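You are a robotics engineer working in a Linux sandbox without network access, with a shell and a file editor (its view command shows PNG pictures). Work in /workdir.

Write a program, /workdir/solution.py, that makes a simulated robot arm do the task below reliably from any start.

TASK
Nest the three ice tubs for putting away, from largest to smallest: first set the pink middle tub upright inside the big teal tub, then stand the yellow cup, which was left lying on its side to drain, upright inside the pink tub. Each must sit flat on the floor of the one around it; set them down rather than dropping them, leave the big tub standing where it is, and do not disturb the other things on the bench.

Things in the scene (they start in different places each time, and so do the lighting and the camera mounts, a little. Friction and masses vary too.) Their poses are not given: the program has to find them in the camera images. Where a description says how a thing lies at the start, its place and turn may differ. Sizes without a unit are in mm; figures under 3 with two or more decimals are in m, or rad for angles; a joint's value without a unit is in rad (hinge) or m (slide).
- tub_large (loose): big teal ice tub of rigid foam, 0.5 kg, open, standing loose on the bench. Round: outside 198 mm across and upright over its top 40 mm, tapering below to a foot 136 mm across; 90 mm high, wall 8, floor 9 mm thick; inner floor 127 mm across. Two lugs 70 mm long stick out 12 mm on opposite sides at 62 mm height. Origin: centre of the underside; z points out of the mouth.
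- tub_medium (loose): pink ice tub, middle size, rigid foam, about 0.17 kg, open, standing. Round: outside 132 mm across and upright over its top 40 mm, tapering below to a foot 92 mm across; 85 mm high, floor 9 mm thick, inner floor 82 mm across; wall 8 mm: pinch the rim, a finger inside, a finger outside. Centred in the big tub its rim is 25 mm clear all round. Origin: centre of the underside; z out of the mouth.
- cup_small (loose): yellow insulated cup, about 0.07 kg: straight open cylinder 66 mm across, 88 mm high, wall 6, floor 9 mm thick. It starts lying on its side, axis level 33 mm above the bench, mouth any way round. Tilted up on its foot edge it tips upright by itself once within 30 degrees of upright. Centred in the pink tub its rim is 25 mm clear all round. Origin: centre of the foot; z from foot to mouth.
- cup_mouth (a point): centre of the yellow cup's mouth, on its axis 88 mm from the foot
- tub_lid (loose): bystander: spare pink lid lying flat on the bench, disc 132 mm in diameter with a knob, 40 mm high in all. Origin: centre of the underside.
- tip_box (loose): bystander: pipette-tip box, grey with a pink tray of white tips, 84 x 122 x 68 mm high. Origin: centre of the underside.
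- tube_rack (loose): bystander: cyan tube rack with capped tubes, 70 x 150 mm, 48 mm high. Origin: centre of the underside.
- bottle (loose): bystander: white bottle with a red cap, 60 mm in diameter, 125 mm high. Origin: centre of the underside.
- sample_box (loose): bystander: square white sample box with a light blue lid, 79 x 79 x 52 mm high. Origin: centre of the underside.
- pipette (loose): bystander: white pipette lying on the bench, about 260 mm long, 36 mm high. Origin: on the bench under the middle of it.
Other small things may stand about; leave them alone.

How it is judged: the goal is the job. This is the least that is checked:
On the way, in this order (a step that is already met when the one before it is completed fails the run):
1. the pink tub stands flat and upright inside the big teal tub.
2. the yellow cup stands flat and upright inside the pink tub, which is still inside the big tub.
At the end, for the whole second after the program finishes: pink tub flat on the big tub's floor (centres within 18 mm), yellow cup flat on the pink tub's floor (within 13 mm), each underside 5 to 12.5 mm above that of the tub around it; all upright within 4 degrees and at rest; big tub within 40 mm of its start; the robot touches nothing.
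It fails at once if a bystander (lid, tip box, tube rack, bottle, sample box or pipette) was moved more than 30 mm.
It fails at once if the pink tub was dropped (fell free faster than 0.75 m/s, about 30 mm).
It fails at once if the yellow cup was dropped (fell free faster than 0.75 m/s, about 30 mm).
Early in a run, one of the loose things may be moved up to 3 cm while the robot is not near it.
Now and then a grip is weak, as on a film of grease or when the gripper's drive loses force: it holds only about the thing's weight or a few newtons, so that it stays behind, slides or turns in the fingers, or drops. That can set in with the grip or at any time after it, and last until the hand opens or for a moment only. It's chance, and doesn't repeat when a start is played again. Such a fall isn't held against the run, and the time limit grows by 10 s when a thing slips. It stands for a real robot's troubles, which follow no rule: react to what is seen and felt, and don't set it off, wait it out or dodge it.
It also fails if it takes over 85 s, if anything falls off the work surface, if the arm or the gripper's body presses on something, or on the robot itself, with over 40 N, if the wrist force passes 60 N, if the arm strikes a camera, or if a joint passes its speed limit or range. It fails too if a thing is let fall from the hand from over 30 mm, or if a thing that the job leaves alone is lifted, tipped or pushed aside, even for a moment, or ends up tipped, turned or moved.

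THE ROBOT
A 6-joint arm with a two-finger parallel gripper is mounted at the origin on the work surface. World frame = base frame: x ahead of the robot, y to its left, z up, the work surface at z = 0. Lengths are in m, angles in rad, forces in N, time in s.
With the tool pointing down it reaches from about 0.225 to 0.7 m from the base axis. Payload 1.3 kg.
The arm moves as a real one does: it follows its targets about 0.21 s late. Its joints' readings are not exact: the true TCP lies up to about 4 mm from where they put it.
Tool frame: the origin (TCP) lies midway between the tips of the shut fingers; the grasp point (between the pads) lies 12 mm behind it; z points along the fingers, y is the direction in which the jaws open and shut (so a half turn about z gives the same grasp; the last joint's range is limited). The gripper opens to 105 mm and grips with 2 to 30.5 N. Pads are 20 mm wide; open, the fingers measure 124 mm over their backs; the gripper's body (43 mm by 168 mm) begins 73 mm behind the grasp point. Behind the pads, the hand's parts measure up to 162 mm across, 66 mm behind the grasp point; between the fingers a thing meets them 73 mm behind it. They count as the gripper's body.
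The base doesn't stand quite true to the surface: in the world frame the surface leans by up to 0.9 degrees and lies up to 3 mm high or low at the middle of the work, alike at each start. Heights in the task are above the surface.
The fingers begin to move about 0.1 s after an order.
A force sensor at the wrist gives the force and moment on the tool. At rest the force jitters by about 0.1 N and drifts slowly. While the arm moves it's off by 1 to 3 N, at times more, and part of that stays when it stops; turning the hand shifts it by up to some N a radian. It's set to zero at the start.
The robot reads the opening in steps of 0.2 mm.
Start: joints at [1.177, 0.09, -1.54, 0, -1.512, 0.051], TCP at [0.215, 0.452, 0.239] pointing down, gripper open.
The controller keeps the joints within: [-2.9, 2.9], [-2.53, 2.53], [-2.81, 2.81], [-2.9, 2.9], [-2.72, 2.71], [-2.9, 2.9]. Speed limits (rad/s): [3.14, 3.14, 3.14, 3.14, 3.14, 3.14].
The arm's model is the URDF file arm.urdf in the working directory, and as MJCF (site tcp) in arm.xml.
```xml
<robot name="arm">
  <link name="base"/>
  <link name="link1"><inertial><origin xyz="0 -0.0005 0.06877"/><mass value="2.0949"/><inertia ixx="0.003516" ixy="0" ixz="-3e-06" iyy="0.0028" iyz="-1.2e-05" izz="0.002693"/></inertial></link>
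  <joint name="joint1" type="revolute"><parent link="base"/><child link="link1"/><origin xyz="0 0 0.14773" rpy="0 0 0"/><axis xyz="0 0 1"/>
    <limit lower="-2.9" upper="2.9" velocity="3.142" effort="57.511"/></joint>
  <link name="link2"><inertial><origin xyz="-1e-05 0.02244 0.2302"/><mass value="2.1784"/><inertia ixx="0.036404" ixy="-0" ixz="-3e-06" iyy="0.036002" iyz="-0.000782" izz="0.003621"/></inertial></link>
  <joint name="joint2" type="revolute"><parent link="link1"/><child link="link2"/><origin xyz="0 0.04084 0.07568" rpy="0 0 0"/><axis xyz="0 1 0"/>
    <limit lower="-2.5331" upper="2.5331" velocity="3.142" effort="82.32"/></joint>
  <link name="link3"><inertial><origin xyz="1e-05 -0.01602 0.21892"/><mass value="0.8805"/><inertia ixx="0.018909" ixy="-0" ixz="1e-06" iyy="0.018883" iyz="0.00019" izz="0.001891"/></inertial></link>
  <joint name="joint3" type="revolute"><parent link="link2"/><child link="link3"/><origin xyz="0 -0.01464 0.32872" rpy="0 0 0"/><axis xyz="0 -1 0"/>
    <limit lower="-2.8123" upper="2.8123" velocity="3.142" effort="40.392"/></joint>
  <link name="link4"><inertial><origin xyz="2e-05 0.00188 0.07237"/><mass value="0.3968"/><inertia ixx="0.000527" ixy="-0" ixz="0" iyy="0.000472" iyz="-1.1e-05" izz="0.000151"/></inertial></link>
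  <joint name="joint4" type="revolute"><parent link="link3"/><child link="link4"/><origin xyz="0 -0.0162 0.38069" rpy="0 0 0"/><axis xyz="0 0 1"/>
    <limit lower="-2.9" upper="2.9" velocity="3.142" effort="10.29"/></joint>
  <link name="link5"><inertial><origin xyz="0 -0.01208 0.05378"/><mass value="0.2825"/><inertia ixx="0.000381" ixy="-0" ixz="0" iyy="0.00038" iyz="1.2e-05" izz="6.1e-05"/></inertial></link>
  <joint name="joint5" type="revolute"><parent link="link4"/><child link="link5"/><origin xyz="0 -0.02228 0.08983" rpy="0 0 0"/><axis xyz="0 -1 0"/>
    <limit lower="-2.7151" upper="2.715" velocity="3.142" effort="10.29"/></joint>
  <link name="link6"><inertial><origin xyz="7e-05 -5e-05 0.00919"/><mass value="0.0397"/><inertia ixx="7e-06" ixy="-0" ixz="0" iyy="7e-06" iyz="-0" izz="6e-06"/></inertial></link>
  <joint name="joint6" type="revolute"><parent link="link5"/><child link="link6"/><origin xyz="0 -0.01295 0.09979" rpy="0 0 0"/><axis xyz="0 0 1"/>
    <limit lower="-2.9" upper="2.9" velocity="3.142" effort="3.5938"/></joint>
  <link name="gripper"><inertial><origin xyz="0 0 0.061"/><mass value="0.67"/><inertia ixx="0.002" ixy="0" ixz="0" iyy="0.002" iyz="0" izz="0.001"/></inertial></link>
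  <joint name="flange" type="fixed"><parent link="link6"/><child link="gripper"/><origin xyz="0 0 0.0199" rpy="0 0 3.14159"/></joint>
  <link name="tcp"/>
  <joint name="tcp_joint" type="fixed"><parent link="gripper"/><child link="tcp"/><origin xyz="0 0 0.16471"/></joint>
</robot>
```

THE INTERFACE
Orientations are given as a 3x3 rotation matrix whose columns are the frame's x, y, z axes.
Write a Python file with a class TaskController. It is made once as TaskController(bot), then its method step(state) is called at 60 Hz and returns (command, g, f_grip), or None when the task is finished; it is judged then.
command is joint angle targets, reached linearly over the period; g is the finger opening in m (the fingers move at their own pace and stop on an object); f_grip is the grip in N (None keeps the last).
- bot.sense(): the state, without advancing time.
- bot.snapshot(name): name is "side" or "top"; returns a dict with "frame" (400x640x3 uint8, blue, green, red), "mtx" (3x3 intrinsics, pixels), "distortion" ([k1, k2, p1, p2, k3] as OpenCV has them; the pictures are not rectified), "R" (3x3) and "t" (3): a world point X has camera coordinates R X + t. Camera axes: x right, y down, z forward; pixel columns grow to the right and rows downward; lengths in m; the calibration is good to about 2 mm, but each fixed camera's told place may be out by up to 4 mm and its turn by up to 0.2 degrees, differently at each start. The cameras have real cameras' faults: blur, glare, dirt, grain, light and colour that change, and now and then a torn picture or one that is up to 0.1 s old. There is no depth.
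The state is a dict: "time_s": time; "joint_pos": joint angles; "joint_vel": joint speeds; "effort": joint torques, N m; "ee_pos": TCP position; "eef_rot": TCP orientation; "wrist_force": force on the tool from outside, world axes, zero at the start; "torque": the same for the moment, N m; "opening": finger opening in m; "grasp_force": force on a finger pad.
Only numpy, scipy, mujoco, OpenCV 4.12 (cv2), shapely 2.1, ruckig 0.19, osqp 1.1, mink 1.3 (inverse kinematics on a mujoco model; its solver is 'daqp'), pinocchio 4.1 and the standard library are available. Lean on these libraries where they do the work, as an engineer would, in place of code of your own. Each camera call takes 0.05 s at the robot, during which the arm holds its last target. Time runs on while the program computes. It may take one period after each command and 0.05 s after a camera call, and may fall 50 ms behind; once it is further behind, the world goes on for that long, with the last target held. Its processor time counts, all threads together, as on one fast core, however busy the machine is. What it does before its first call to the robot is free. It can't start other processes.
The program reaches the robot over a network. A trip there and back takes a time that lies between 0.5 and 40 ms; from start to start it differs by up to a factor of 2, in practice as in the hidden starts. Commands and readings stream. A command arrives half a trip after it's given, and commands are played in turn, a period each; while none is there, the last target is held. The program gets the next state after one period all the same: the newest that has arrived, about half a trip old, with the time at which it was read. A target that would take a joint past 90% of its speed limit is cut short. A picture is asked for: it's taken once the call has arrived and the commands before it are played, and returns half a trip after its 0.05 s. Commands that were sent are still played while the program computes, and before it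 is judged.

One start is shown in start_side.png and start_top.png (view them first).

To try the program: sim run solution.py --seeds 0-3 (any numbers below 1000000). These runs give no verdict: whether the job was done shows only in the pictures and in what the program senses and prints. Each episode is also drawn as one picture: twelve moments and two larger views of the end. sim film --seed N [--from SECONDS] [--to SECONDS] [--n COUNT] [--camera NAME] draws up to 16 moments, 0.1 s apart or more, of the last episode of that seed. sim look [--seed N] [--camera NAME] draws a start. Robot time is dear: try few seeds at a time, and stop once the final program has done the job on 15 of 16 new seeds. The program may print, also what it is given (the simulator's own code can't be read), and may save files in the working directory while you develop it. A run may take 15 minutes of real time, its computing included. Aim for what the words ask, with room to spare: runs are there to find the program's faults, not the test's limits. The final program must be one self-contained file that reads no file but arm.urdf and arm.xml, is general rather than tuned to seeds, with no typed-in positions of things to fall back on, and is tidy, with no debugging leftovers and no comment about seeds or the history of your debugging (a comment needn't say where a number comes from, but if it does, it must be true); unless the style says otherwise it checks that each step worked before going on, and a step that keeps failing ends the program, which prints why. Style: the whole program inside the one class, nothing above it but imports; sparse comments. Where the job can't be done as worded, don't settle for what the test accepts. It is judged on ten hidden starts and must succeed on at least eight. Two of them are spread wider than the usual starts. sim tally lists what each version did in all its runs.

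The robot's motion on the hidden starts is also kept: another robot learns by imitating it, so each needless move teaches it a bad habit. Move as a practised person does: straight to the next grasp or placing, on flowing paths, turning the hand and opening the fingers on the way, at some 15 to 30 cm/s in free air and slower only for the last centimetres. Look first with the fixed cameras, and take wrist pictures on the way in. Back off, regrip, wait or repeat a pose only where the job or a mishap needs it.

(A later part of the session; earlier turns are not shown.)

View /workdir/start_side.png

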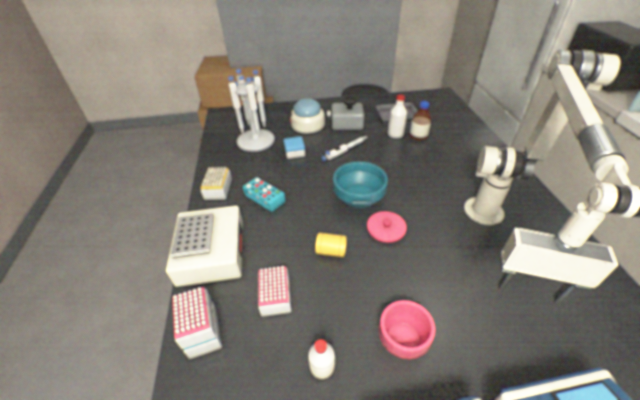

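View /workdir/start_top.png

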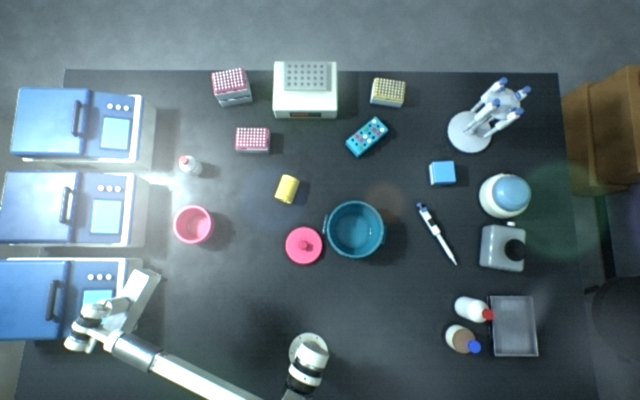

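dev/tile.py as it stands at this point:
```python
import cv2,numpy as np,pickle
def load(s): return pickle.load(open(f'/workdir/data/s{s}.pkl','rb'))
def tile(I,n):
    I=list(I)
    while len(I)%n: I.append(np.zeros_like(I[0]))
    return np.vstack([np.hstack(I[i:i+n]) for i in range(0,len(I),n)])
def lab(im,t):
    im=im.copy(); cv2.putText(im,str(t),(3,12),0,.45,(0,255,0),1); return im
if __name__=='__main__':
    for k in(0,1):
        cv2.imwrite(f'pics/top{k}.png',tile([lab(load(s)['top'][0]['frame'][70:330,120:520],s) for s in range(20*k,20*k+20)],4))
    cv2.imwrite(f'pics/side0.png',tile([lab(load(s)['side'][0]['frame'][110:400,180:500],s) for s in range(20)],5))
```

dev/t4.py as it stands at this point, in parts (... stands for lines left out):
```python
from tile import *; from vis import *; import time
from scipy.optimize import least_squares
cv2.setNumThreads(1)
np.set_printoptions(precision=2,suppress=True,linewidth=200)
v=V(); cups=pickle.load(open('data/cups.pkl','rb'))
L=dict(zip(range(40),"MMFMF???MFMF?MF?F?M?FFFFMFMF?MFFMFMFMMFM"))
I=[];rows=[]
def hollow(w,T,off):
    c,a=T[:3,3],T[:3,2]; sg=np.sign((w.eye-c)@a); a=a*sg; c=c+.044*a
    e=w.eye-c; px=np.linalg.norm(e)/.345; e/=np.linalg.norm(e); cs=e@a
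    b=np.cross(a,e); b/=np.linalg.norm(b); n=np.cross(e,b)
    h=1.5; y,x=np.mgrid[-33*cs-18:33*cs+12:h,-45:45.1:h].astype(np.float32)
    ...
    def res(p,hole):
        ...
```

```bash
cd /workdir; cat > solution.py <<'E'
from itertools import product
from types import SimpleNamespace as Record

import cv2
import mujoco
import numpy as np
import ruckig
from scipy.interpolate import BSpline, make_interp_spline
from scipy.ndimage import distance_transform_edt
from scipy.optimize import least_squares
from scipy.spatial.transform import Rotation


class TaskController:
    """Nests the pink tub in the teal tub, then the yellow cup in the pink tub.

    The pink tub is pinched at its rim. The cup is taken near its mouth with a leaning hand, so
    that a quarter turn on the way stands it up. Poses are 4x4 matrices; a thing's pose lies
    halfway up its axis, with z towards its mouth.
    """

    class Mishap(Exception):
        """A step went wrong and may be tried again."""

    DT = 1 / 60
    UP = np.array([0.0, 0.0, 1.0])
    CAMERAS = ("side", "top")
    HOST = {"pink": "tub", "cup": "pink"}
    LABEL = {"tub": "teal tub", "pink": "pink tub", "cup": "yellow cup", "lid": "lid"}
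    MAX_TRIES = 7

    # Solids of revolution, as (radius, height) from the underside up.
    OUTSIDE = {
        "tub": [(0.068, 0), (0.099, 0.05), (0.099, 0.09)],
        "pink": [(0.046, 0), (0.066, 0.045), (0.066, 0.085)],
        "cup": [(0.033, 0), (0.033, 0.088)],
        "lid": [(0.057, 0), (0.066, 0.01), (0.066, 0.02), (0.012, 0.04)],
        "bottle": [(0.032, 0), (0.032, 0.1), (0.018, 0.125)],
    }
    INSIDE = {
        "tub": [(0, 0.009), (0.0635, 0.009), (0.091, 0.05), (0.091, 0.09)],
        "pink": [(0, 0.009), (0.041, 0.009), (0.058, 0.045), (0.058, 0.085)],
        "cup": [(0, 0.009), (0.027, 0.009), (0.027, 0.088)],
    }
    LUGS = [(0.099, 0.055), (0.111, 0.055), (0.111, 0.069), (0.099, 0.069)]
    FLOOR = 0.009
    WIDTH = {"pink": 0.008, "cup": 0.066}

    # Map of the bench: corner, cell size, rows (x) and columns (y).
    CORNER, CELL, GRID = np.array([0.1, -0.62]), 0.005, (150, 248)
    CLUTTER_HEIGHT, EQUIPMENT_HEIGHT = 0.07, 0.22

    SPEED, CREEP = 0.28, 0.015
    JOINT_SPEED = np.array([1.2, 1.2, 1.4, 1.7, 1.7, 2.0])
    GRIP = 30.0
    MARGIN = 0.02

    def __init__(self, bot):
        cv2.setNumThreads(1)
        self.bot = bot
        self.model = mujoco.MjModel.from_xml_path("arm.xml")
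        self.data = mujoco.MjData(self.model)
        self.height = {name: rings[-1][1] for name, rings in self.OUTSIDE.items()}
        self.fields = {name: self.distance_field(name) for name in self.OUTSIDE}
        self.spins = np.tile(np.eye(4), (24, 1, 1))
        self.spins[:, :3, :3] = Rotation.from_rotvec(np.outer(np.arange(24) * np.pi / 12, self.UP)).as_matrix()
        self.hand_balls = self.hand_model()
        self.grasps = {
            "pink": self.grasp_table(0.062, (0, -20, 20, -35, 35), (0.026,), (0.05, 0.03)),
            "cup": self.grasp_table(0, (0, 25, 45, 52, 60, 67, 78, 90, 110, 135), (0.031, 0.01, -0.02), (0.096, 0.082)),
        }
        self.poses = {}
        self.shift = {camera: np.zeros(2) for camera in self.CAMERAS}
        self.eyes = {}
        self.clutter = np.zeros(self.GRID, bool)
        self.clutter_gap = None
        self.mouth_evidence = 0.0
        self.held = None
        self.state = bot.sense()
        self.q = np.array(self.state["joint_pos"])
        self.opening = self.state["opening"]
        self.job = self.run()

    def step(self, state):
        self.state = state
        try:
            next(self.job)
        except StopIteration:
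            return None
        return self.q.copy(), self.opening, self.GRIP

    # ---- The job ----

    def run(self):
        if not any(self.survey() for _ in range(self.MAX_TRIES)):
            print("Giving up: the two tubs and the cup cannot all be found.")
            return
        tries = dict.fromkeys(self.HOST, 0)
        name, unsure = "pink", False
        while name:
            tries[name] += 1
            if tries[name] > self.MAX_TRIES:
                print(f"Giving up: the {self.LABEL[name]} is not in place after {self.MAX_TRIES} tries.")
                return
            try:
                if unsure:
                    yield from self.recover(name)
                if self.held or not self.seated(name):
                    if not self.held:
                        yield from self.pick(name)
                    yield from self.put(name)
                name, unsure = next((n for n in self.HOST if not self.seated(n)), None), False
            except self.Mishap as why:
                print(f"{self.state['time_s']:.1f} s, {self.LABEL[name]}: {why}")
                unsure = True
        print("Done: all three are nested.")

    def seat(self, name):
        host = self.HOST[name]
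        return self.poses[host][:3, 3] + (self.FLOOR + (self.height[name] - self.height[host]) / 2) * self.UP

    def seated(self, name):
        error = self.poses[name][:3, 3] - self.seat(name)
        return np.hypot(*error[:2]) < 0.018 and abs(error[2]) < 0.01 and self.poses[name][2, 2] > np.cos(0.17)

    def pick(self, name):
        for _ in range(3):
            path, opening = self.plan_pick(name)
            targets, to_go = self.schedule(path)
            near = np.argmax(to_go < 0.06)
            yield from self.follow(targets[:near], opening)
            if self.still_there(name):
                break
        else:
            raise self.Mishap("it keeps moving")
        self.opening = opening
        yield from self.wait(lambda: abs(self.state["opening"] - opening) < 0.015)
        yield from self.follow(targets[near:])
        yield from self.wait(lambda: self.lag() < 0.004)
        self.opening = 0.0
        yield from self.wait(lambda: self.state["grasp_force"] > 0.7 * self.GRIP, 1.0)
        if abs(self.state["opening"] - self.WIDTH[name]) > 0.005:
            yield from self.release(opening)
            raise self.Mishap("the fingers missed it")
        self.held = Record(name=name, grasp=np.linalg.inv(self.centred(name, self.poses[name])) @ self.hand(),
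                           width=self.state["opening"])

    def put(self, name):
        path, nesting = self.plan_put(name)
        yield from self.follow(self.schedule(path)[0])
        yield from self.wait(lambda: self.lag() < 0.0025)
        views = self.look()
        self.check_held(views)
        pose = self.poses[name]
        if nesting:
            self.track(views, self.HOST[name])
            goal = self.seat(name)
        else:
            goal = self.rested(name, pose)[:3, 3]
        yield from self.lower(goal - pose[:3, 3])
        self.poses[name][:3, 3] = goal
        yield from self.release(self.held.width + 0.009)
        if name == "cup":
            yield from self.rise(0.07)
        views = self.look()
        if not self.confirm(views, name):
            raise self.Mishap("it is not where it was set down")
        self.map_bench(views)
        if name == "pink" and not self.track(views, "cup"):
            self.relocate(views, "cup")
        if not self.seated("cup"):
            self.judge_mouth(views)

    def lower(self, offset):
        """Lowers the held thing by about the offset, until the wrist feels it land."""
        goal = self.fk(self.q)
        goal[:3, 3] += offset - 0.012 * self.UP
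        expected = self.state["ee_pos"][2] + offset[2]
        path = self.route(goal, self.opening, 0 * self.UP, -0.7 * offset[2] * self.UP)
        if path is None:
            raise self.Mishap("there is no way down")
        targets, _ = self.schedule(path, creep=0.018)
        forces = []
        for q in np.vstack([targets, np.tile(targets[-1], (12, 1))]):
            self.q = q
            yield
            self.check_grip()
            forces.append(self.state["wrist_force"][2])
            above = self.state["ee_pos"][2] - expected
            if forces[-1] - np.median(forces[-30:]) > (3.0 if above < 0.008 else 7.0):
                self.q = np.array(self.state["joint_pos"])
                if above < 0.008:
                    return
                yield from self.rise(max(-offset[2] - above, 0.01))
                raise self.Mishap(f"it touched {1000 * above:.0f} mm too high")
        yield from self.rise(-offset[2])
        raise self.Mishap("it did not touch down")

    def release(self, opening):
        self.held, self.opening = None, opening
        yield from self.wait(lambda: self.state["opening"] > opening - 0.004)

    def rise(self, height, opening=None):
        goal = self.fk(self.q)
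        goal[2, 3] += height
        path = self.route(goal, self.opening, 0.3 * height * self.UP, -0.3 * height * self.UP, checked=False)
        if path is not None:
            yield from self.follow(self.schedule(path)[0], opening, guarded=False)

    def recover(self, name):
        """Finds out where the thing is after a mishap, in the hand or not."""
        yield from self.wait(lambda: self.lag() < 0.0025)
        if self.held and self.state["opening"] > self.WIDTH[name] - 0.004:
            self.held.width = self.state["opening"]
            self.measure_held(self.look())
            return
        self.held = None
        if self.state["ee_pos"][2] < 0.13:
            yield from self.rise(0.15 - self.state["ee_pos"][2])
        for attempt in range(25):
            before = self.poses[name]
            views = self.look()
            if not self.relocate(views, name):
                if attempt in (1, 6):
                    yield from self.clear_view()
                if attempt > 10:
                    break
            elif not self.differs(before, self.poses[name], 0.003, 0.1):
                for other in ("tub", "pink"):
                    if other != name and not self.track(views, other):
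                        self.relocate(views, other)
                self.map_bench(views)
                if name == "cup":
                    self.judge_mouth(views)
                return
        raise self.Mishap("it cannot be seen at rest")

    def clear_view(self):
        """Takes the hand to the edge of the work, on the side where it is not."""
        q = np.array([-np.copysign(1.0, self.q[0]), -0.1, -1.7, 0, -1.54, self.q[5]])
        path = self.route(self.fk(q), self.opening, 0.05 * self.UP, 0 * self.UP)
        if path is not None:
            yield from self.follow(self.schedule(path)[0])

    # ---- Motion ----

    def hand(self):
        pose = np.eye(4)
        pose[:3] = np.c_[self.state["eef_rot"], self.state["ee_pos"]]
        return pose

    def lag(self):
        return np.linalg.norm(self.fk(self.q)[:3, 3] - self.state["ee_pos"])

    def wait(self, done, limit=0.8):
        for _ in range(round(limit / self.DT)):
            if done():
                return
            yield

    def check_grip(self):
        if self.held and abs(self.state["opening"] - self.held.width) > 0.004:
            raise self.Mishap("it slipped in the fingers")

    def follow(self, targets, opening=None, guarded=True):
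        """Plays joint targets; the fingers take the opening once clear of where they began."""
        start, forces = np.array(self.state["ee_pos"]), []
        for i, q in enumerate(targets):
            self.q = q
            if opening and np.linalg.norm(self.state["ee_pos"] - start) > 0.035:
                self.opening = opening
            yield
            if not guarded:
                continue
            forces.append(self.state["wrist_force"])
            if np.linalg.norm(forces[-1] - forces[max(i - 20, 0)]) > 12 and np.linalg.norm(forces[-1]) > 12:
                yield from self.follow(targets[max(i - 40, 0):max(i - 14, 1)][::-1], guarded=False)
                raise self.Mishap("the hand met something on the way")
            try:
                self.check_grip()
            except self.Mishap:
                ahead = i + np.cumsum(np.linspace(1, 0, 12))
                braking = [np.interp(ahead, np.arange(len(targets)), joint) for joint in targets.T]
                yield from self.follow(np.transpose(braking), guarded=False)
                raise

    def schedule(self, path, creep=0.0):
        """Times a path; returns the joint targets and the way still to go at each."""
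        steps = np.linalg.norm(np.diff(path.points, axis=0), axis=1)
        to_go = np.r_[np.cumsum(steps[::-1])[::-1], 0]
        last = self.CREEP if creep else 0.12
        speed = np.minimum(self.SPEED, np.sqrt(last ** 2 + 0.8 * np.maximum(to_go[1:] - creep, 0)))
        spans = np.c_[steps / speed, np.diff(path.joints, axis=0) / self.JOINT_SPEED]
        clock = np.r_[0, np.cumsum(np.linalg.norm(spans, 6, axis=1) + 1e-6)]
        ramp, profile = ruckig.InputParameter(1), ruckig.Trajectory(1)
        ramp.current_position, ramp.target_position = [0.0], [clock[-1]]
        ramp.max_velocity, ramp.max_acceleration, ramp.max_jerk = [1.0], [3.5], [25.0]
        ruckig.Ruckig(1).calculate(ramp, profile)
        ticks = [profile.at_time(t)[0][0] for t in np.arange(self.DT, profile.duration + self.DT, self.DT)]
        return make_interp_spline(clock, path.joints, k=1)(ticks), np.interp(ticks, clock, to_go)

    def route(self, goal, opening, way_out, way_in, checked=True):
        """A rounded path to a hand pose, arched just enough to clear everything, or None."""
        start, end, q_end = self.fk(self.q)[:3, 3], goal[:3, 3], self.ik(goal[None])[0][0]
        span = np.hypot(*(end - start)[:2])
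        bend = 0.15 / max(span, 0.45)
        basis = BSpline(np.r_[0, 0, 0, 0:6, 5, 5, 5], np.eye(8), 3)(np.linspace(0, 5, 71))
        blend = basis @ [0, 0, 0, bend, 1 - bend, 1, 1, 1]
        hands = np.array([self.fk(self.q + w * (q_end - self.q)) for w in blend])
        openings = self.opening + (opening - self.opening) * np.minimum(2 * blend, 1)
        sweep = span + 0.1 * np.abs(q_end - self.q).max()
        arch = np.zeros(2)
        for _ in range(14):
            a, b = start + way_out + arch[0] * self.UP, end + way_in + arch[1] * self.UP
            hands[:, :3, 3] = basis @ [start, start + way_out / 2, a, a + bend * (b - a),
                                       b + bend * (a - b), b, end + way_in / 2, end]
            if not checked:
                break
            gaps = self.hand_gaps(hands, openings, self.held and self.held.name, self.held and self.held.grasp)
            needed = np.minimum(gaps[:, :1] + 0.2 * sweep * blend, gaps[:, -1:] + 0.2 * sweep * (1 - blend))
            lack = (np.minimum(needed - 0.003, self.MARGIN) - gaps).max(0)
            if lack.max() <= 0:
                break
            worst = blend[lack.argmax()]
            arch += (0.01 + lack.max() / 2) * np.minimum([2 - 2 * worst, 2 * worst], 1)
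        else:
            return None
        joints, reached = self.ik(hands)
        if not reached.all() or np.abs(np.diff(np.vstack([self.q, joints]), axis=0)).max() > 0.3:
            return None
        return Record(joints=joints, points=hands[:, :3, 3])

    def fk(self, q):
        self.data.qpos[:] = q
        mujoco.mj_kinematics(self.model, self.data)
        pose, tcp = np.eye(4), self.data.site("tcp")
        pose[:3, :3], pose[:3, 3] = tcp.xmat.reshape(3, 3), tcp.xpos
        return pose

    def ik(self, hands):
        """Elbow-up joint angles for many hand poses at once, and which of them are reached."""
        link = self.model.body_pos[1:]
        upper, fore = link[2, 2], link[3:5, 2].sum()
        aside, wrist_aside = link[1:4, 1].sum(), link[4:6, 1].sum()
        tool = link[5:, 2].sum() + self.model.site("tcp").pos[2]
        centre = hands[:, :3, 3] - tool * hands[:, :3, 2] - link[:2, 2].sum() * self.UP
        hinge = np.zeros_like(centre)
        # The closed form needs the direction of the wrist's sideways offset, so it is iterated.
        for _ in range(8):
            x, y, z = (centre - wrist_aside * hinge).T
            out = np.sqrt(np.maximum(x * x + y * y - aside ** 2, 1e-6))
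            q1 = np.arctan2(y, x) - np.arctan2(aside, out)
            q3 = -np.arccos(np.clip((out ** 2 + z ** 2 - upper ** 2 - fore ** 2) / (2 * upper * fore), -1, 1))
            q2 = np.arctan2(out, z) + np.arctan2(fore * np.sin(q3), upper + fore * np.cos(q3))
            forearm = Rotation.from_euler("ZY", np.c_[q1, q2 - q3]).as_matrix()
            wrist = forearm.transpose(0, 2, 1) @ hands[:, :3, :3]
            q4 = np.arctan2(wrist[:, 1, 2], wrist[:, 0, 2])
            before, hinge = hinge, np.cos(q4)[:, None] * forearm[:, :, 1] - np.sin(q4)[:, None] * forearm[:, :, 0]
        q5 = -np.arccos(np.clip(wrist[:, 2, 2], -1, 1))
        q = np.c_[q1, q2, q3, q4, q5, np.arctan2(-wrist[:, 2, 1], wrist[:, 2, 0])]
        within = (np.abs(q) < self.model.jnt_range[:, 1] - 0.08).all(1) & (q3 < -0.25) & (q5 < -0.2) & (q5 > -2.3)
        return q, within & (np.linalg.norm(hinge - before, axis=1) < 0.01)

    # ---- Choice of grasp and placing ----

    def grasp_table(self, radius, leans, heights, openings):
        """Hand poses in a thing's frame, leaning about the jaws' axis from straight into its mouth."""
        poses, widths = [], []
        for lean, height, opening in product(leans, heights, openings):
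            pose = np.eye(4)
            pose[:3, :3] = Rotation.from_euler("y", 180 + lean, degrees=True).as_matrix()
            pose[:3, 3] = [0, radius, height] + 0.012 * pose[:3, 2]
            poses.append(pose)
            widths.append(opening)
        return Record(poses=np.array(poses), openings=np.array(widths))

    def options(self, pose, grasps, openings, ignore=None):
        """Rates each grasp at each turn about the axis of a thing at the pose; unusable ones cost inf."""
        hands = pose @ self.spins @ grasps[:, None]
        cost, joints = np.full(hands.shape[:2], np.inf), np.zeros(hands.shape[:2] + (6,))
        use = (hands[..., 2, 2] < -0.25) & (np.abs(hands[..., 2, 1]) < 0.15)
        if use.any():
            low, high = hands[use], hands[use]
            high[:, 2, 3] += 0.12
            joints[use], reached = self.ik(low)
            use[use] = reached & self.ik(high)[1]
        if use.any():
            q = joints[use]
            gaps = self.hand_gaps(hands[use], np.broadcast_to(np.c_[openings], use.shape)[use], ignore)
            tight = 3 * (np.maximum(1 - gaps / self.MARGIN, 0) ** 2).sum(0)
            strained = 4 * np.maximum([q[:, 2] + 0.7, q[:, 4] + 0.55, -2 - q[:, 4], np.abs(q[:, 5]) - 2.5], 0).sum(0)
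            # The clutter map overstates things, so it only adds to the cost.
            cost[use] = np.where(gaps[1:].min(0) > 0.001, tight + strained, np.inf)
        return Record(hands=hands, joints=joints, cost=cost)

    def nest_options(self, name, grasps):
        found = self.options(self.frame(self.seat(name), self.UP), grasps, self.WIDTH[name], name)
        use = np.isfinite(found.cost)
        if use.any():
            balls = self.robot_balls(found.hands[use], found.joints[use])
            for eye in self.eyes.values():
                gap = self.sight_gap(eye, self.seat(name)[None] + 0.04 * self.UP, balls)[..., 0]
                found.cost[use] += 0.5 * np.clip(1 - gap / 0.03, 0, 2)
        return found

    def effort(self, q0, q1):
        return np.linalg.norm((q1 - q0) / self.JOINT_SPEED, axis=-1)

    def half_turn(self, q):
        turned = q.copy()
        turned[..., 5] -= np.copysign(np.pi, q[..., 5])
        return turned

    def plan_pick(self, name):
        """The path to the grasp that is best for both picking and nesting, and its opening."""
        table = self.grasps[name]
        pose = self.frame(self.poses[name][:3, 3], self.poses[name][:3, 2])
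        picks = self.options(pose, table.poses, table.openings)
        rows = np.flatnonzero(np.isfinite(picks.cost).any(1))
        if not len(rows):
            raise self.Mishap("there is no room to grasp it")
        puts = self.nest_options(name, table.poses[rows])
        lean = 1 + table.poses[rows, 2, 2, None]
        totals = []
        for q0, q1 in ((picks.joints[rows], puts.joints), (self.half_turn(picks.joints[rows]), self.half_turn(puts.joints))):
            there, on = (np.where(np.abs(q[..., 5]) < 2.7, cost, np.inf)
                         for q, cost in ((q0, picks.cost[rows]), (q1, puts.cost)))
            onward = (self.effort(q0[:, :, None], q1[:, None]) + on[:, None]).min(2)
            if name == "cup":
                # A grasp across the cup also serves to lay it down better.
                onward = np.minimum(onward, 11 + 2 * np.abs(lean - 1))
            else:
                onward += 30 * lean
            totals.append(there + self.effort(self.q, q0) + onward)
        totals = np.array(totals)
        for turned, i, j in self.ranked(totals):
            hand, opening = picks.hands[rows[i], j] @ self.spins[12 * turned], table.openings[rows[i]]
            way_out = np.clip(0.2 - self.state["ee_pos"][2], 0, 0.08) * self.UP
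            path = self.route(hand, opening, way_out, 0.08 * (self.UP if name == "cup" else -hand[:3, 2]))
            if path:
                return path, opening
        raise self.Mishap("no grasp of it can be reached")

    def plan_put(self, name):
        """The path to just above the host's rim or, failing that, to a free place to regrip the cup."""
        plans = [(self.nest_options, self.height[self.HOST[name]] + 0.003, True)]
        if name == "cup":
            plans.append((self.regrip_options, 0.03, False))
        for options, lift, nesting in plans:
            puts = options(name, self.held.grasp[None])
            for i, j in self.ranked(puts.cost + self.effort(self.q, puts.joints)):
                hand = puts.hands[i, j].copy()
                hand[2, 3] += lift
                way_out = np.clip(0.17 - self.state["ee_pos"][2], 0, 0.08) * self.UP
                path = self.route(hand, self.opening, way_out, 0.03 * self.UP)
                if path:
                    return path, nesting
        raise self.Mishap("there is no way to set it down")

    def regrip_options(self, name, grasps):
        """Ways to lay the cup in the open, an end towards the side camera."""
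        spots = np.array(list(product(np.arange(0.3, 0.61, 0.02), np.arange(-0.36, 0.37, 0.02), [0.033])))
        room = self.gaps(spots, name)[np.r_[0, 2:len(self.poses) + 2]].min(0)
        far = np.linalg.norm(spots - self.state["ee_pos"], axis=1)
        spot = spots[np.argmax(np.minimum(room, 0.13) - 0.08 * far)]
        bearing = np.arctan2(*(self.eyes["side"] - spot)[1::-1])
        found = [self.options(self.rested(name, self.frame(spot, self.direction(bearing + turn + end, np.pi / 2))),
                              grasps, self.WIDTH[name], name) for turn, end in product((-0.5, 0, 0.5), (0, np.pi))]
        return Record(**{key: np.concatenate([getattr(f, key) for f in found]) for key in vars(found[0])})

    @staticmethod
    def ranked(cost):
        best = np.argsort(cost, axis=None)[:min(8, np.isfinite(cost).sum())]
        return zip(*np.unravel_index(best, cost.shape))

    # ---- Geometry ----

    @staticmethod
    def direction(bearing, tilt):
        return np.array([np.cos(bearing) * np.sin(tilt), np.sin(bearing) * np.sin(tilt), np.cos(tilt)])

    def frame(self, centre, axis):
        """A pose with z along the axis and x as far up as can be."""
        axis = axis / np.linalg.norm(axis)
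        x = self.UP if abs(axis[2]) < 0.999 else np.array([1.0, 0, 0])
        y = np.cross(axis, x) / np.linalg.norm(np.cross(axis, x))
        return np.vstack([np.c_[np.cross(y, axis), y, axis, centre], [0, 0, 0, 1]])

    @staticmethod
    def apply(pose, points):
        return points @ np.swapaxes(pose[..., :3, :3], -1, -2) + pose[..., None, :3, 3]

    @staticmethod
    def differs(a, b, distance, angle):
        return np.linalg.norm(a[:3, 3] - b[:3, 3]) > distance or abs(a[:3, 2] @ b[:3, 2]) < np.cos(angle)

    @staticmethod
    def bench(points):
        """Height of the slightly leaning work surface, as measured with the two cameras."""
        return 0.0007 + 0.004 * (points[..., 0] - 0.5) - 0.006 * points[..., 1]

    def rested(self, name, pose):
        """The pose moved up or down until the thing touches the bench."""
        pose = pose.copy()
        pose[2, 3] += self.bench(pose[:3, 3]) - self.apply(pose, self.rings(name))[:, 2].min()
        return pose

    def centred(self, name, pose):
        """The pose as the shut jaws force it to be."""
        jaws, tcp = self.hand()[:3, 1], self.hand()[:3, 3]
        across = (pose[:3, 3] - tcp) @ jaws
        slide = np.copysign(self.grasps[name].poses[0, 1, 3], across) - across
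        return self.frame(pose[:3, 3] + slide * jaws, pose[:3, 2] - (pose[:3, 2] @ jaws) * jaws)

    def rings(self, name, count=36):
        radius, z = np.repeat(self.OUTSIDE[name], count, axis=0).T
        angle = np.arange(len(z)) * 2 * np.pi / count
        return np.stack([radius * np.cos(angle), radius * np.sin(angle), z - self.height[name] / 2], 1)

    def distance_field(self, name):
        """Signed distance to a thing, by height (from 250 mm below its middle) and radius, per mm."""
        top = self.height[name]
        section = [(0, 0)] + self.OUTSIDE[name] + self.INSIDE.get(name, [(0, top)])[::-1]
        solid = np.zeros((500, 300), np.uint8)
        for part in [section, self.LUGS] if name == "tub" else [section]:
            cv2.fillPoly(solid, [np.round(1000 * np.add(part, [0, 0.25 - top / 2])).astype(np.int32)], 1)
        return (distance_transform_edt(1 - solid) - distance_transform_edt(solid)) / 1000

    def distance(self, name, points):
        offset = 1000 * (points - self.poses[name][:3, 3])
        z = offset @ self.poses[name][:3, 2]
        radius = np.sqrt(np.abs(np.einsum("...i,...i", offset, offset) - z * z))
        return self.fields[name][np.clip(z + 250.5, 0, 499).astype(int), np.minimum(radius + 0.5, 299).astype(int)]

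    def gaps(self, points, ignore):
        """Distances to the clutter, the bench, whatever stands round the work area, and each thing."""
        x, y, z = np.moveaxis(points, -1, 0)
        cell = np.clip((points[..., :2] - self.CORNER) / self.CELL + 0.5, 0, np.subtract(self.GRID, 1)).astype(int)
        border = np.min([0.85 - x, 0.6 - y, y + 0.53, 0.7 * (x + y) + 0.2, np.hypot(x, y) - 0.11], 0)
        return np.array([np.maximum(self.clutter_gap[cell[..., 0], cell[..., 1]], z - self.CLUTTER_HEIGHT),
                         z - self.bench(points), np.maximum(border, z - self.EQUIPMENT_HEIGHT)]
                        + [self.distance(name, points) for name in self.poses if name != ignore])

    @staticmethod
    def hand_model():
        """Balls that line the shut hand: x, y, z, radius, and the share of the opening they move by."""
        fingers = [(x, side * r, -z, r, side / 2) for side, x in product((-1, 1), (-0.005, 0.005)) for z, r in
                   ((0.004, 0.005), (0.014, 0.005), (0.024, 0.005), (0.035, 0.0055), (0.048, 0.0065), (0.064, 0.008))]
        palm = [(0, y, -0.092, 0.014, 0) for y in np.linspace(-0.069, 0.069, 9)]
        edges = [(x, y, -0.089, 0.005, 0) for x in (-0.0175, 0.0175) for y in np.linspace(-0.081, 0.081, 13)]
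        body = [(0, y, -z, 0.025, 0) for z in (0.113, 0.145) for y in np.linspace(-0.066, 0.066, 6)]
        wrist = [(0, 0, -0.19, 0.033, 0), (0, 0, -0.23, 0.035, 0), (0, 0, -0.284, 0.055, 0)]
        return np.array(fingers + palm + edges + body + wrist)

    def hand_points(self, hands, openings):
        spread = np.multiply.outer(np.maximum(openings, self.held.width if self.held else 0), self.hand_balls[:, 4])
        return self.apply(hands, self.hand_balls[:, :3]) + spread[..., None] * hands[:, None, :3, 1]

    def hand_gaps(self, hands, openings, carried=None, grasp=None):
        """Least distance of each obstacle from each hand pose and, given a grasp, from what it carries."""
        gaps = (self.gaps(self.hand_points(hands, openings), carried) - self.hand_balls[:, 3]).min(-1)
        if grasp is None:
            return gaps
        load = self.apply(hands @ np.linalg.inv(grasp), self.rings(carried, 16))
        return np.minimum(gaps, self.gaps(load, carried).min(-1))

    def robot_balls(self, hands, joints):
        """Centres and radii of balls that cover hand and arm, for telling what they hide."""
        shoulder = self.model.body_pos[1:3, 2].sum() * self.UP
        elbow = shoulder + self.model.body_pos[3, 2] * self.direction(joints[:, 0], joints[:, 1]).T
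        wrist = hands[:, :3, 3] + self.hand_balls[-1, 2] * hands[:, :3, 2]
        hinge = np.cross(wrist - elbow, hands[:, :3, 2])
        wrist = wrist + 0.035 * hinge / np.linalg.norm(hinge, axis=1, keepdims=True)
        arm = np.concatenate([np.linspace(shoulder, elbow, 6, axis=1), np.linspace(elbow, wrist, 14, axis=1)], 1)
        return (np.concatenate([self.hand_points(hands, self.state["opening"]), arm], 1),
                np.r_[self.hand_balls[:, 3] + 0.004, [0.07] * 6, [0.04] * 11, [0.055] * 3])

    @staticmethod
    def sight_gap(eye, points, balls):
        """How far the lines of sight to the points pass from the balls in front of them."""
        centres, radii = balls[0] - eye, balls[1][:, None]
        reach = np.linalg.norm(points - eye, axis=1)
        along = centres @ (points - eye).T / reach
        beside = np.sqrt(np.abs((centres ** 2).sum(-1, keepdims=True) - along ** 2))
        return np.where(along < reach + radii, beside - radii, 1).min(-2)

    # ---- Vision ----

    def look(self, cameras=CAMERAS):
        shots = {camera: self.bot.snapshot(camera) for camera in cameras}
        self.state = self.bot.sense()
        if self.held:
            self.poses[self.held.name] = self.hand() @ np.linalg.inv(self.held.grasp)
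        return [self.develop(camera, shot) for camera, shot in shots.items()]

    def robot_now(self):
        centres, radii = self.robot_balls(self.hand()[None], np.array([self.state["joint_pos"]]))
        return centres[0], radii

    def develop(self, camera, shot):
        """Undistorts a picture and works out how much of each thing's colour every pixel has."""
        image = cv2.undistort(shot["frame"], shot["mtx"], shot["distortion"])
        b, g, r = cv2.split(cv2.GaussianBlur(image.astype(np.float32), (5, 5), 0.8))
        pink = np.maximum(r - g - np.maximum(g - b, 0), -10)
        tint = {"tub": np.maximum(np.minimum(g, b) - r, -10), "cup": np.maximum(np.minimum(r, g) - b, -10),
                "pink": pink, "lid": pink, "bottle": np.maximum(r - np.maximum(g, b) - np.abs(g - b), 0)}
        lens = np.array(shot["mtx"])
        lens[:2, 2] += self.shift[camera]
        self.eyes[camera] = -shot["R"].T @ shot["t"]
        return Record(camera=camera, image=image, tint=tint, matrix=lens @ np.c_[shot["R"], shot["t"]],
                      eye=self.eyes[camera], robot=self.robot_now())

    @staticmethod
    def project(view, points):
        rays = points @ view.matrix[:, :3].T + view.matrix[:, 3]
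        return rays[..., :2] / rays[..., 2:]

    @staticmethod
    def sample(image, pixels):
        return cv2.remap(image, pixels.astype(np.float32), None, cv2.INTER_LINEAR, borderMode=cv2.BORDER_REPLICATE)

    def overhead(self, view, image, z):
        """The image laid onto the bench map at height z."""
        plane = [[0, self.CELL, self.CORNER[0]], [self.CELL, 0, self.CORNER[1]], [0, 0, z], [0, 0, 1]]
        return cv2.warpPerspective(image, view.matrix @ plane, self.GRID[::-1], flags=cv2.INTER_LINEAR | cv2.WARP_INVERSE_MAP)

    def visible(self, eye, robot, name, points):
        rays = (eye - points) / np.linalg.norm(eye - points, axis=1, keepdims=True)
        rays = points + np.arange(0.004, 0.15, 0.006)[:, None, None] * rays
        clear = [self.distance(other, rays).min(0) > 0.003 for other in self.poses if other not in (name, "lid")]
        return np.all(clear + [self.sight_gap(eye, points, robot) > 0.002], 0)

    def outline(self, view, name, pose, count=64):
        """Points of a thing that make its silhouette, and their outward normals in the picture."""
        points = self.apply(pose, self.rings(name))
        pixels = self.project(view, points)
        hull = cv2.convexHull(pixels.astype(np.float32), returnPoints=False)[:, 0]
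        hull = np.append(hull, hull[0])
        sides = np.diff(pixels[hull], axis=0)
        lengths = np.hypot(*sides.T)
        marks = (np.arange(count) + 0.5) * lengths.sum() / count
        i = np.searchsorted(lengths.cumsum(), marks)
        back = ((lengths.cumsum()[i] - marks) / lengths[i])[:, None]
        return back * points[hull[i]] + (1 - back) * points[hull[i + 1]], sides[i, ::-1] * [1, -1] / lengths[i, None]

    def fit(self, views, name, pose, free=False, slack=0.4):
        """Fits a silhouette to the colour edges; unless free, the thing only slides and turns on the level.

        Each picture may be shifted by about `slack` pixels, and its blur may swell the outline.
        """
        pose = pose.copy()
        spread = [0.03, 0.03, 0.03, 0.5, 0.5, 0.5] if free else [0.03, 0.03, 1e-5, 1e-4, 1e-4, 0.5]
        prior = np.array(spread + [slack, slack, 0.5] * len(views)) ** -2.0
        total = np.zeros(len(prior))
        for reach in (8, 6, 4, 3, 2.5, 2.5):
            normal, gradient, matched, seen = np.diag(prior), -prior * total, [], []
            steps = np.arange(-reach - 1, reach + 1.1, 0.5)
            places = steps[2:-2]
            for k, view in enumerate(views):
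                own = slice(6 + 3 * k, 9 + 3 * k)
                points, normals = self.outline(view, name, pose)
                pixels = self.project(view, points)
                shown = self.visible(view.eye, view.robot, name, points)
                shown &= ((pixels > 4) & (pixels < np.subtract(view.image.shape[1::-1], 5))).all(1)
                across = (pixels + total[own][:2])[:, None] + (steps + total[own][2])[:, None] * normals[:, None]
                profile = self.sample(view.tint[name], across)
                fall = np.maximum(profile[:, :-4] - profile[:, 4:], 0)
                peak = (fall * np.exp(-0.5 * (places / reach) ** 2)).argmax(1)
                strength = fall[np.arange(len(fall)), peak]
                crest = np.maximum(fall - strength[:, None] / 2, 0) * (np.abs(places - places[peak, None]) <= 2.5) + 1e-6
                miss = crest @ places / crest.sum(1)
                usual = np.median(strength[shown]) if shown.any() else 0
                trust = shown * np.minimum(strength / max(6, usual / 2), 1) ** 2
                weight = 0.45 * trust / (1 + (3 * miss / reach) ** 2) ** 2
                depth = points @ view.matrix[2, :3] + view.matrix[2, 3]
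                slide = (normals @ view.matrix[:2, :3] - np.outer((normals * pixels).sum(1), view.matrix[2, :3])) / depth[:, None]
                jacobian = np.zeros((len(points), len(total)))
                jacobian[:, :6] = np.hstack([slide, np.cross(points - pose[:3, 3], slide)])
                jacobian[:, own] = np.column_stack([normals, np.ones(len(points))])
                normal += jacobian.T * weight @ jacobian
                gradient += jacobian.T @ (weight * miss)
                matched.append(np.mean(trust * np.exp(-0.5 * miss ** 2)))
                seen.append(shown.mean())
            change = np.linalg.solve(normal, gradient)
            total += change
            pose[:3, 3] += change[:3]
            pose[:3, :3] = cv2.Rodrigues(change[3:6])[0] @ pose[:3, :3]
        matched, seen = np.array(matched), np.array(seen)
        # Glare can blot a thing out of one picture, so a picture counts only a little against it.
        score = np.maximum(matched - 0.5 * seen, -0.1).sum()
        return Record(pose=pose, score=score, seen=seen.sum(), good=score > max(0.05, 0.1 * seen.sum()),
                      shifts=total[6:].reshape(-1, 3)[:, :2], matched=matched)

    def find(self, views, name, axes, heights=(), slack=0.4):
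        """Searches the whole bench; given heights to try, the thing need not rest on it."""
        radius = max(self.OUTSIDE[name])[0] / self.CELL
        levels = heights or [0.015 if name == "lid" else 0.04]
        maps = [[np.sqrt(np.clip(self.overhead(view, view.tint[name], z), 4, 80)) for view in views] for z in levels]
        maps = np.array([cv2.GaussianBlur(np.prod(layer, 0), (0, 0), 0.55 * radius) for layer in maps])
        cells = self.CORNER + self.CELL * np.moveaxis(np.indices(self.GRID), 0, -1)
        if name == "pink" and "lid" in self.poses:
            maps[:, np.linalg.norm(cells - self.poses["lid"][:2, 3], axis=-1) < (0.03 if heights else 0.1)] = 0
        fits = []
        for _ in range(2):
            level, i, j = np.unravel_index(maps.argmax(), maps.shape)
            maps[:, np.linalg.norm(cells - cells[i, j], axis=-1) < 1.6 * radius * self.CELL] = 0
            for axis in axes:
                pose = self.frame(np.r_[cells[i, j], levels[level]], axis)
                fits.append(self.fit(views, name, pose if heights else self.rested(name, pose), bool(heights), slack))
        return max(fits, key=lambda fit: fit.score)

    def survey(self):
        """Finds everything at the start, and brings the two cameras into agreement."""
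        views, shifts = self.look(), []
        self.poses = {}
        lying = [self.direction(bearing, np.pi / 2) for bearing in np.arange(4) * np.pi / 4]
        for name in ("tub", "lid", "pink", "cup"):
            fit = self.find(views, name, lying if name == "cup" else [self.UP], slack=2.0)
            if fit.good:
                self.poses[name] = fit.pose
                shifts.append(fit.shifts)
            elif name != "lid":
                return False
        for view, shift in zip(views, np.median(shifts, 0)):
            self.shift[view.camera] += shift
            view.matrix[:2] += np.outer(shift, view.matrix[2])
        self.map_bench(views)
        self.judge_mouth(views)
        return True

    def track(self, views, name):
        """Follows a resting thing that may have been pushed a little; says whether it was seen."""
        fits = [self.fit(views, name, self.poses[name])]
        if fits[0].score < 0.25 * fits[0].seen:
            for bearing in np.arange(6) * np.pi / 3:
                pose = self.poses[name].copy()
                pose[:3, 3] += 0.025 * self.direction(bearing, np.pi / 2)
                fits.append(self.fit(views, name, pose))
        best = max(fits, key=lambda fit: fit.score + 0.03 * (fit is fits[0]))
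        if best.good and best.seen > 0.45:
            self.poses[name] = best.pose
        return best.good or fits[0].seen < 0.45

    def still_there(self, name):
        """A glance on the way in, by the camera with the better view; a second one if the thing has moved."""
        before = self.poses[name]
        points, robot = self.apply(before, self.rings(name)), self.robot_now()
        cameras = sorted(self.CAMERAS, key=lambda camera: -self.visible(self.eyes[camera], robot, name, points).mean())
        views = self.look(cameras[:1])
        fit = self.fit(views, name, before)
        if fit.seen < 0.3 or fit.score > 0.2 * fit.seen and not self.differs(before, fit.pose, 0.005, 0.12):
            return True
        views += self.look(cameras[1:])
        if not self.track(views, name):
            raise self.Mishap("it is no longer where it was")
        return not self.differs(before, self.poses[name], 0.005, 0.12)

    def confirm(self, views, name):
        """Checks that a thing just set down is there, and stands or lies as it was meant to."""
        fit = self.fit(views, name, self.poses[name], free=True)
        level = self.fit(views, name, self.frame(self.poses[name][:3, 3], self.rest_axis(self.poses[name][:3, 2])))
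        if level.seen < 0.45:
            return True
        if level.good:
            self.poses[name] = level.pose
        return level.good and not (fit.score > level.score + 0.1 and self.differs(fit.pose, level.pose, 0.01, 0.17))

    def rest_axis(self, axis):
        """Snaps an axis that is nearly plumb or nearly level."""
        if abs(axis[2]) > np.cos(0.2):
            return np.sign(axis[2]) * self.UP
        return axis * [1, 1, 0] if abs(axis[2]) < 0.2 else axis

    def search(self, views, name):
        """Fits a thing in any attitude, first where it was last, then anywhere."""
        fit = self.fit(views, name, self.poses[name], free=True)
        if fit.score < max(0.15, 0.25 * fit.seen):
            axes = [self.UP] + [self.direction(k * np.pi / 3, tilt) for k in range(6) for tilt in (0.7, 1.3)]
            found = self.find(views, name, axes + [-self.UP], heights=(0.04, 0.08, 0.12, 0.16))
            found = self.fit(views, name, found.pose, free=True)
            if name == "cup" and found.pose[:3, 2] @ self.poses[name][:3, 2] < 0:
                found.pose = self.frame(found.pose[:3, 3], -found.pose[:3, 2])
            if found.score > fit.score + 0.05:
                return found
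        return fit

    def relocate(self, views, name):
        fit = self.search(views, name)
        if fit.good:
            pose = self.frame(fit.pose[:3, 3], self.rest_axis(fit.pose[:3, 2]))
            if abs(self.rested(name, pose)[2, 3] - pose[2, 3]) < 0.005:
                pose = self.rested(name, pose)
            if name == "cup" and self.differs(pose, self.poses[name], 0.04, 0.5):
                self.mouth_evidence = 0.0
            self.poses[name] = self.fit(views, name, pose).pose
        return fit.good

    def measure_held(self, views):
        """Updates how the thing sits in the hand; says whether that has changed much."""
        name = self.held.name
        expected = self.poses[name]
        fit = self.search(views, name)
        if not fit.good:
            if fit.seen > 0.45:
                raise self.Mishap("it cannot be seen in the hand")
            return False
        moved = self.differs(expected, fit.pose, 0.018, 0.14)
        self.poses[name] = fit.pose if moved else self.frame(fit.pose[:3, 3], expected[:3, 2])
        if name == "cup":
            moved |= self.judge_mouth(views)
        self.held.grasp = np.linalg.inv(self.poses[name]) @ self.hand()
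        return moved

    def check_held(self, views):
        self.check_grip()
        if self.measure_held(views):
            raise self.Mishap("it does not sit in the hand as planned")

    def judge_mouth(self, views):
        """Weighs up which end of the cup is open; says whether that turned its pose round."""
        pose = self.poses["cup"]
        self.mouth_evidence = np.clip(self.mouth_evidence, 0, 1.0) + sum(self.end_evidence(view, pose) for view in views)
        wrong = self.mouth_evidence < 0
        if wrong:
            self.poses["cup"], self.mouth_evidence = self.frame(pose[:3, 3], -pose[:3, 2]), -self.mouth_evidence
        return wrong

    def end_evidence(self, view, pose):
        """Evidence that z points out of the mouth: a foot is evenly shaded, a mouth is not."""
        side = np.sign((view.eye - pose[:3, 3]) @ pose[:3, 2])
        axis = side * pose[:3, 2]
        centre = pose[:3, 3] + axis * self.height["cup"] / 2
        reach = np.linalg.norm(view.eye - centre)
        sight = (view.eye - centre) / reach
        facing = sight @ axis
        rim = centre + self.rings("cup", 12)[:12, :2] @ pose[:3, :2].T * 0.7
        if facing < 0.15 or self.visible(view.eye, view.robot, "cup", rim).mean() < 0.9:
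            return 0.0

        # A patch of the picture round that end, in mm, with the barrel towards negative y.
        across = np.cross(axis, sight) / np.linalg.norm(np.cross(axis, sight))
        pitch = 2.0
        y, x = np.mgrid[-33 * facing - 16:33 * facing + 12:pitch, -42:43:pitch]
        points = centre + (x[..., None] * across + y[..., None] * np.cross(sight, across)) / 1000

        def half(u, radius):
            return facing * np.sqrt(np.maximum(radius ** 2 - u ** 2, 0))

        def step(depth):
            return np.clip(depth / pitch + 0.5, 0, 1)

        used = (np.abs(x) < 33) & (np.abs(y + 2) < half(x, 33) + 5)
        light = self.sample(view.image, self.project(view, points))[used][:, 1:].mean(1)

        def residual(shape, hollow):
            dx, dy, skew, blur, swell = shape - 10
            u, v = x - dx, y - dy - skew * x / 33
            edge, s = half(u, 33) * (1 + swell / 33 / max(facing, 0.2)), u / 33
            barrel, face = step(-edge - v) * step(33 - np.abs(u)), step(edge - v) - step(-edge - v)
            layers = [face] + [(1 - barrel - face) * s ** n for n in range(3)] + [barrel * s ** n for n in range(5)]
            if hollow:
                hole = step(half(u, 27) - v) - step(-half(u, 27) - v)
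                layers += [hole, hole * s, hole * s * s, hole * v / 33 / facing]
            basis = cv2.GaussianBlur(np.dstack(layers), (11, 11), max(3.2 * reach + blur, 1) / pitch)[used]
            shades = np.linalg.solve(basis.T @ basis + 1e-3 * np.eye(len(layers)), basis.T @ light)
            return np.r_[(light - basis @ shades) / np.sqrt(len(light)) / np.percentile(light, 80), (shape - 10) / 1000]

        shape = least_squares(residual, np.full(5, 10.0), diff_step=0.02, max_nfev=4, args=(False,)).x
        explained = np.linalg.norm(residual(shape, False) - residual(shape, True))
        evidence = np.clip(np.log(explained / 0.0145 + 1e-6), -1, 1.5)
        if evidence < 0:
            evidence *= np.mean(light[(np.abs(y) < half(x, 27))[used]] < 248)
        return side * evidence * np.clip((facing - 0.12) / 0.3, 0, 1.3)

    def map_bench(self, views):
        """Maps the bottle, by its red cap, and whatever else stands out from the bench in both pictures."""
        standing, hidden, caps = [], [], []
        ring = cv2.circle(np.zeros((17, 17), np.uint8), (8, 8), 8, 1)
        for view in views:
            size = view.image.shape[1::-1]
            bench = cv2.resize(cv2.medianBlur(view.image[::4, ::4].copy(), 21), size)
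            b, g, r = cv2.split(cv2.subtract(cv2.GaussianBlur(view.image, (5, 5), 1), bench, dtype=cv2.CV_16S))
            mask = np.uint8((cv2.max(cv2.max(b, g), r) - cv2.min(cv2.min(b, g), r) > 25) | (b + g + r > 75))
            for name in self.poses:
                hull = cv2.convexHull(self.project(view, self.apply(self.poses[name], self.rings(name))).astype(np.int32))
                cv2.fillConvexPoly(mask, hull, int(view.camera == "side"))
                if view.camera == "top":
                    cv2.polylines(mask, [hull], True, 0, 9)
            cover = np.zeros_like(mask)
            for centre, radius in zip(*view.robot):
                middle, edge = self.project(view, np.array([centre, centre + [radius + 0.015, 0, 0]]))
                cv2.circle(cover, middle.astype(int).tolist(), int(np.linalg.norm(edge - middle)), 1, -1)
            standing.append([self.overhead(view, mask, z) for z in (0.02, 0.045)])
            hidden.append([self.overhead(view, cover, z) for z in (0.02, 0.045)])
            red = cv2.GaussianBlur(self.overhead(view, view.tint["bottle"], 0.117), (0, 0), 1.2)
            caps.append(np.maximum(red - cv2.dilate(red, ring), 0))
        found = cv2.medianBlur(np.min(standing, 0).max(0), 3) > 0
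        self.clutter = np.where(np.any(hidden, (0, 1)), self.clutter, found)
        self.clutter_gap = self.CELL * cv2.distanceTransform(np.uint8(~self.clutter), cv2.DIST_L2, 5)
        cap = np.sqrt(np.prod(caps, 0))
        if cap.max() > (25 if "bottle" in self.poses else 7):
            place = self.CORNER + self.CELL * np.array(np.unravel_index(cap.argmax(), cap.shape))
            self.poses["bottle"] = self.rested("bottle", self.frame(np.r_[place, 0], self.UP))
E
cat > dev/wrap.py <<'E'

import pickle, time
_Base=TaskController
class _Bot:
    def __init__(s,b,log): s.b=b; s.log=log
    def sense(s): return s.b.sense()
    def snapshot(s,n):
        r=s.b.snapshot(n); s.log['shots'].append((n,r,s.b.sense())); return r
class TaskController(_Base):
    def __init__(s,bot):
        np.set_printoptions(precision=1,suppress=True,linewidth=200)
        s.log={'shots':[],'steps':[],'ev':[],'fits':[]}; s.depth=0
        super().__init__(_Bot(bot,s.log)); s.fn='data/r_%d.pkl'%time.time_ns(); print('LOG',s.fn); s.f=open(s.fn,'wb'); s.n=0
    def say(s,*a): s.log['ev'].append(f"{s.state['time_s']:.2f} "+' '.join(map(str,a)))
    def flush(s):
        pickle.dump(s.log,s.f); s.f.flush()
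        for v in s.log.values(): v.clear()
    def step(s,st):
        t=time.process_time()
        try: r=super().step(st)
        finally:
            s.log['steps'].append((st,s.q.copy(),s.opening,s.fk(s.q)[:3,3],time.process_time()-t)); s.flush()
        return r
    def fit(s,views,name,pose,free=False,slack=.4,**k):
        f=super().fit(views,name,pose,free,slack,**k)
        if not s.depth:
            s.say('  fit',name,'free' if free else '',[v.camera for v in views] if len(views)<2 else '','d',1e3*(f.pose-pose)[:3,3],'ang %.1f'%np.degrees(np.arccos(min(1,f.pose[:3,2]@pose[:3,2]))),'score %.2f seen %.2f'%(f.score,f.seen),f.good)
            s.log['fits'].append((s.state['time_s'],name,f.pose,[(v.camera,v.matrix,s.outline(v,name,f.pose)[0],s.visible(v.eye,v.robot,name,s.outline(v,name,f.pose)[0])) for v in views],{k:v.copy() for k,v in s.poses.items()},dict(s.shift)))
        return f
    def find(s,views,name,*a,**k):
        s.depth+=1; f=super().find(views,name,*a,**k); s.depth-=1
        s.say('find',name,1e3*f.pose[:3,3],10*f.pose[:3,2],'%.2f %.2f'%(f.score,f.seen)); return f
    def end_evidence(s,v,p):
        e=super().end_evidence(v,p); s.say('  mouth',v.camera,'%.2f'%e); return e
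    def pick(s,n):
        s.say('pick',n); yield from super().pick(n); g=s.held.grasp
        s.say('held w %.1f lean %.0f'%(1e3*s.held.width,np.degrees(np.arccos(np.clip(-g[2,2],-1,1)))),'q',s.q)
    def lower(s,o,*a):
        z=s.state['ee_pos'][2]+o[2]; s.say('lower',1e3*o,'q',s.q); r=yield from super().lower(o,*a); s.say('touch above %.1f'%(1e3*(s.state['ee_pos'][2]-z)),1e3*s.state['ee_pos']); return r
E
cat > dev/go.sh <<'E'
#!/bin/bash
cd /workdir; cat solution.py dev/wrap.py $2 > dev/logged.py
sim run dev/logged.py --seeds $1 > /tmp/o.txt; awk '/^seed/{s=$2; sub(":","",s)} /LOG/{system("mv "$2" data/run"s".pkl")}' /tmp/o.txt; grep -v -e LOG -e printed: /tmp/o.txt
E
cat > dev/rl.py <<'E'
import pickle,sys
def run(s):
    f=open(f'/workdir/data/run{s}.pkl','rb'); L={}
    while True:
        try: d=pickle.load(f)
        except Exception: return L
        for k,v in d.items(): L.setdefault(k,[]).extend(v)
if __name__=='__main__':
    for s in sys.argv[1:]: print('==',s); print('\n'.join(run(s)['ev']))
E
cat > dev/plan.py <<'E'
import sys; sys.path.insert(0,'/workdir')
from tile import *; from solution import *; import time
np.set_printoptions(precision=2,suppress=True,linewidth=220)
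class Bot:
    def __init__(s,d): s.d=d
    def sense(s): return s.d['state']
    def snapshot(s,n): return s.d[n][0]
def go(c,path):
    T,_=c.schedule(path); c.q=T[-1]; H=c.fk(c.q); c.state=dict(c.state,joint_pos=c.q,ee_pos=H[:3,3],eef_rot=H[:3,:3]); return f'{len(T)/60:.1f}s/z{path.points[:,2].max():.2f}'
def dry(c):
    out=[]; todo=['pink','cup']
    while todo and len(out)<14:
        n=todo[0]; t=time.time(); path,op=c.plan_pick(n); t1=time.time()-t; out.append(f'| {n} {go(c,path)} op{op}')
        c.opening=0; c.held=Record(name=n,grasp=np.linalg.inv(c.poses[n])@c.hand(),width=c.WIDTH[n]); c.state['opening']=c.WIDTH[n]
        g0=c.hand_gaps(c.hand()[None],np.array([op]),n)[:,0]
        t=time.time(); path,nest=c.plan_put(n); out.append(f'lean{np.degrees(np.arccos(np.clip(-c.held.grasp[2,2],-1,1))):.0f} gap{1e3*np.delete(g0,1).min():.0f} {go(c,path)} {"" if nest else "REGRIP"} cpu{t1:.2f},{time.time()-t:.2f}')
        c.poses[n]=c.hand()@np.linalg.inv(c.held.grasp); goal=c.seat(n) if nest else c.rested(n,c.poses[n])[:3,3]; o=goal-c.poses[n][:3,3]
        next(c.lower(o))
        H=c.hand(); H[:3,3]+=o; go(c,c.route(H,0,0*c.UP,.02*c.UP,False)); c.poses[n][:3,3]=goal
        out.append(f'gap{1e3*c.hand_gaps(c.hand()[None],np.array([0]),n).min():.0f}')
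        c.held=None; c.opening=c.WIDTH[n]+.009
        if nest: todo.pop(0)
    return out
if __name__=='__main__':
  L=dict(zip(range(40),"MMFMF???MFMF?MF?F?M?FFFFMFMF?MFFMFMFMMFM"))
  for s in range(40):
    c=TaskController(Bot(load(s))); t=time.time(); ok=c.survey(); t=time.time()-t
    T=c.poses['cup']; m='M' if (c.eyes['side']-T[:3,3])@T[:3,2]>0 else 'F'
    try: out=dry(c)
    except c.Mishap as e: out=['MISHAP',e,c.held and c.held.name]
    print(s,ok,f'{t:.2f}',L[s]+m,f'{c.mouth_evidence:.2f}',*out,c.q[3:])
E
OMP_NUM_THREADS=1 python dev/plan.py
```

```text
0 True 0.14 MM 0.31 MISHAP there is no way down pink [ 0.   -1.35  0.61]
1 True 0.14 MM 0.55 MISHAP there is no way down pink [ 0.   -1.41 -0.32]
2 True 0.15 FF 1.30 MISHAP there is no way down pink [ 0.   -1.35  0.01]
3 True 0.15 MM 1.95 MISHAP there is no way down pink [ 0.   -1.38 -0.54]
4 True 0.16 FF 1.30 MISHAP there is no way down pink [ 0.   -1.38 -0.47]
5 True 0.14 ?F 0.03 MISHAP there is no way down pink [-0.   -1.4   0.84]
6 True 0.13 ?M 0.00 MISHAP there is no way down pink [-0.  -1.4  0.7]
7 True 0.18 ?F 0.10 MISHAP there is no way down pink [-0.   -1.55 -0.45]
8 True 0.15 MF 0.78 MISHAP there is no way down pink [-0.   -1.41  1.39]
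9 True 0.14 FF 0.85 MISHAP there is no way down pink [ 0.   -1.43  0.86]
10 True 0.14 MM 1.10 MISHAP there is no way down pink [ 0.   -1.34 -0.05]
11 True 0.20 FF 0.39 MISHAP there is no way down pink [ 0.   -1.34 -0.99]
12 True 0.14 ?M 0.04 MISHAP there is no way down pink [-0.   -1.52 -0.39]
13 True 0.16 MM 1.62 MISHAP there is no way down pink [ 0.   -1.38  1.13]
14 True 0.16 FF 0.26 MISHAP there is no way down pink [-0.   -1.38 -0.96]
15 True 0.15 ?F 0.08 MISHAP there is no way down pink [-0.   -1.4   1.41]
16 True 0.17 FF 0.32 MISHAP there is no way down pink [-0.   -1.37  0.95]
17 True 0.15 ?F 0.13 MISHAP there is no way down pink [-0.   -1.45  1.36]
Traceback (most recent call last):
  File "/workdir/dev/plan.py", line 28, in <module>
    T=c.poses['cup']; m='M' if (c.eyes['side']-T[:3,3])@T[:3,2]>0 else 'F'
      ~~~~~~~^^^^^^^
KeyError: 'cup'
```

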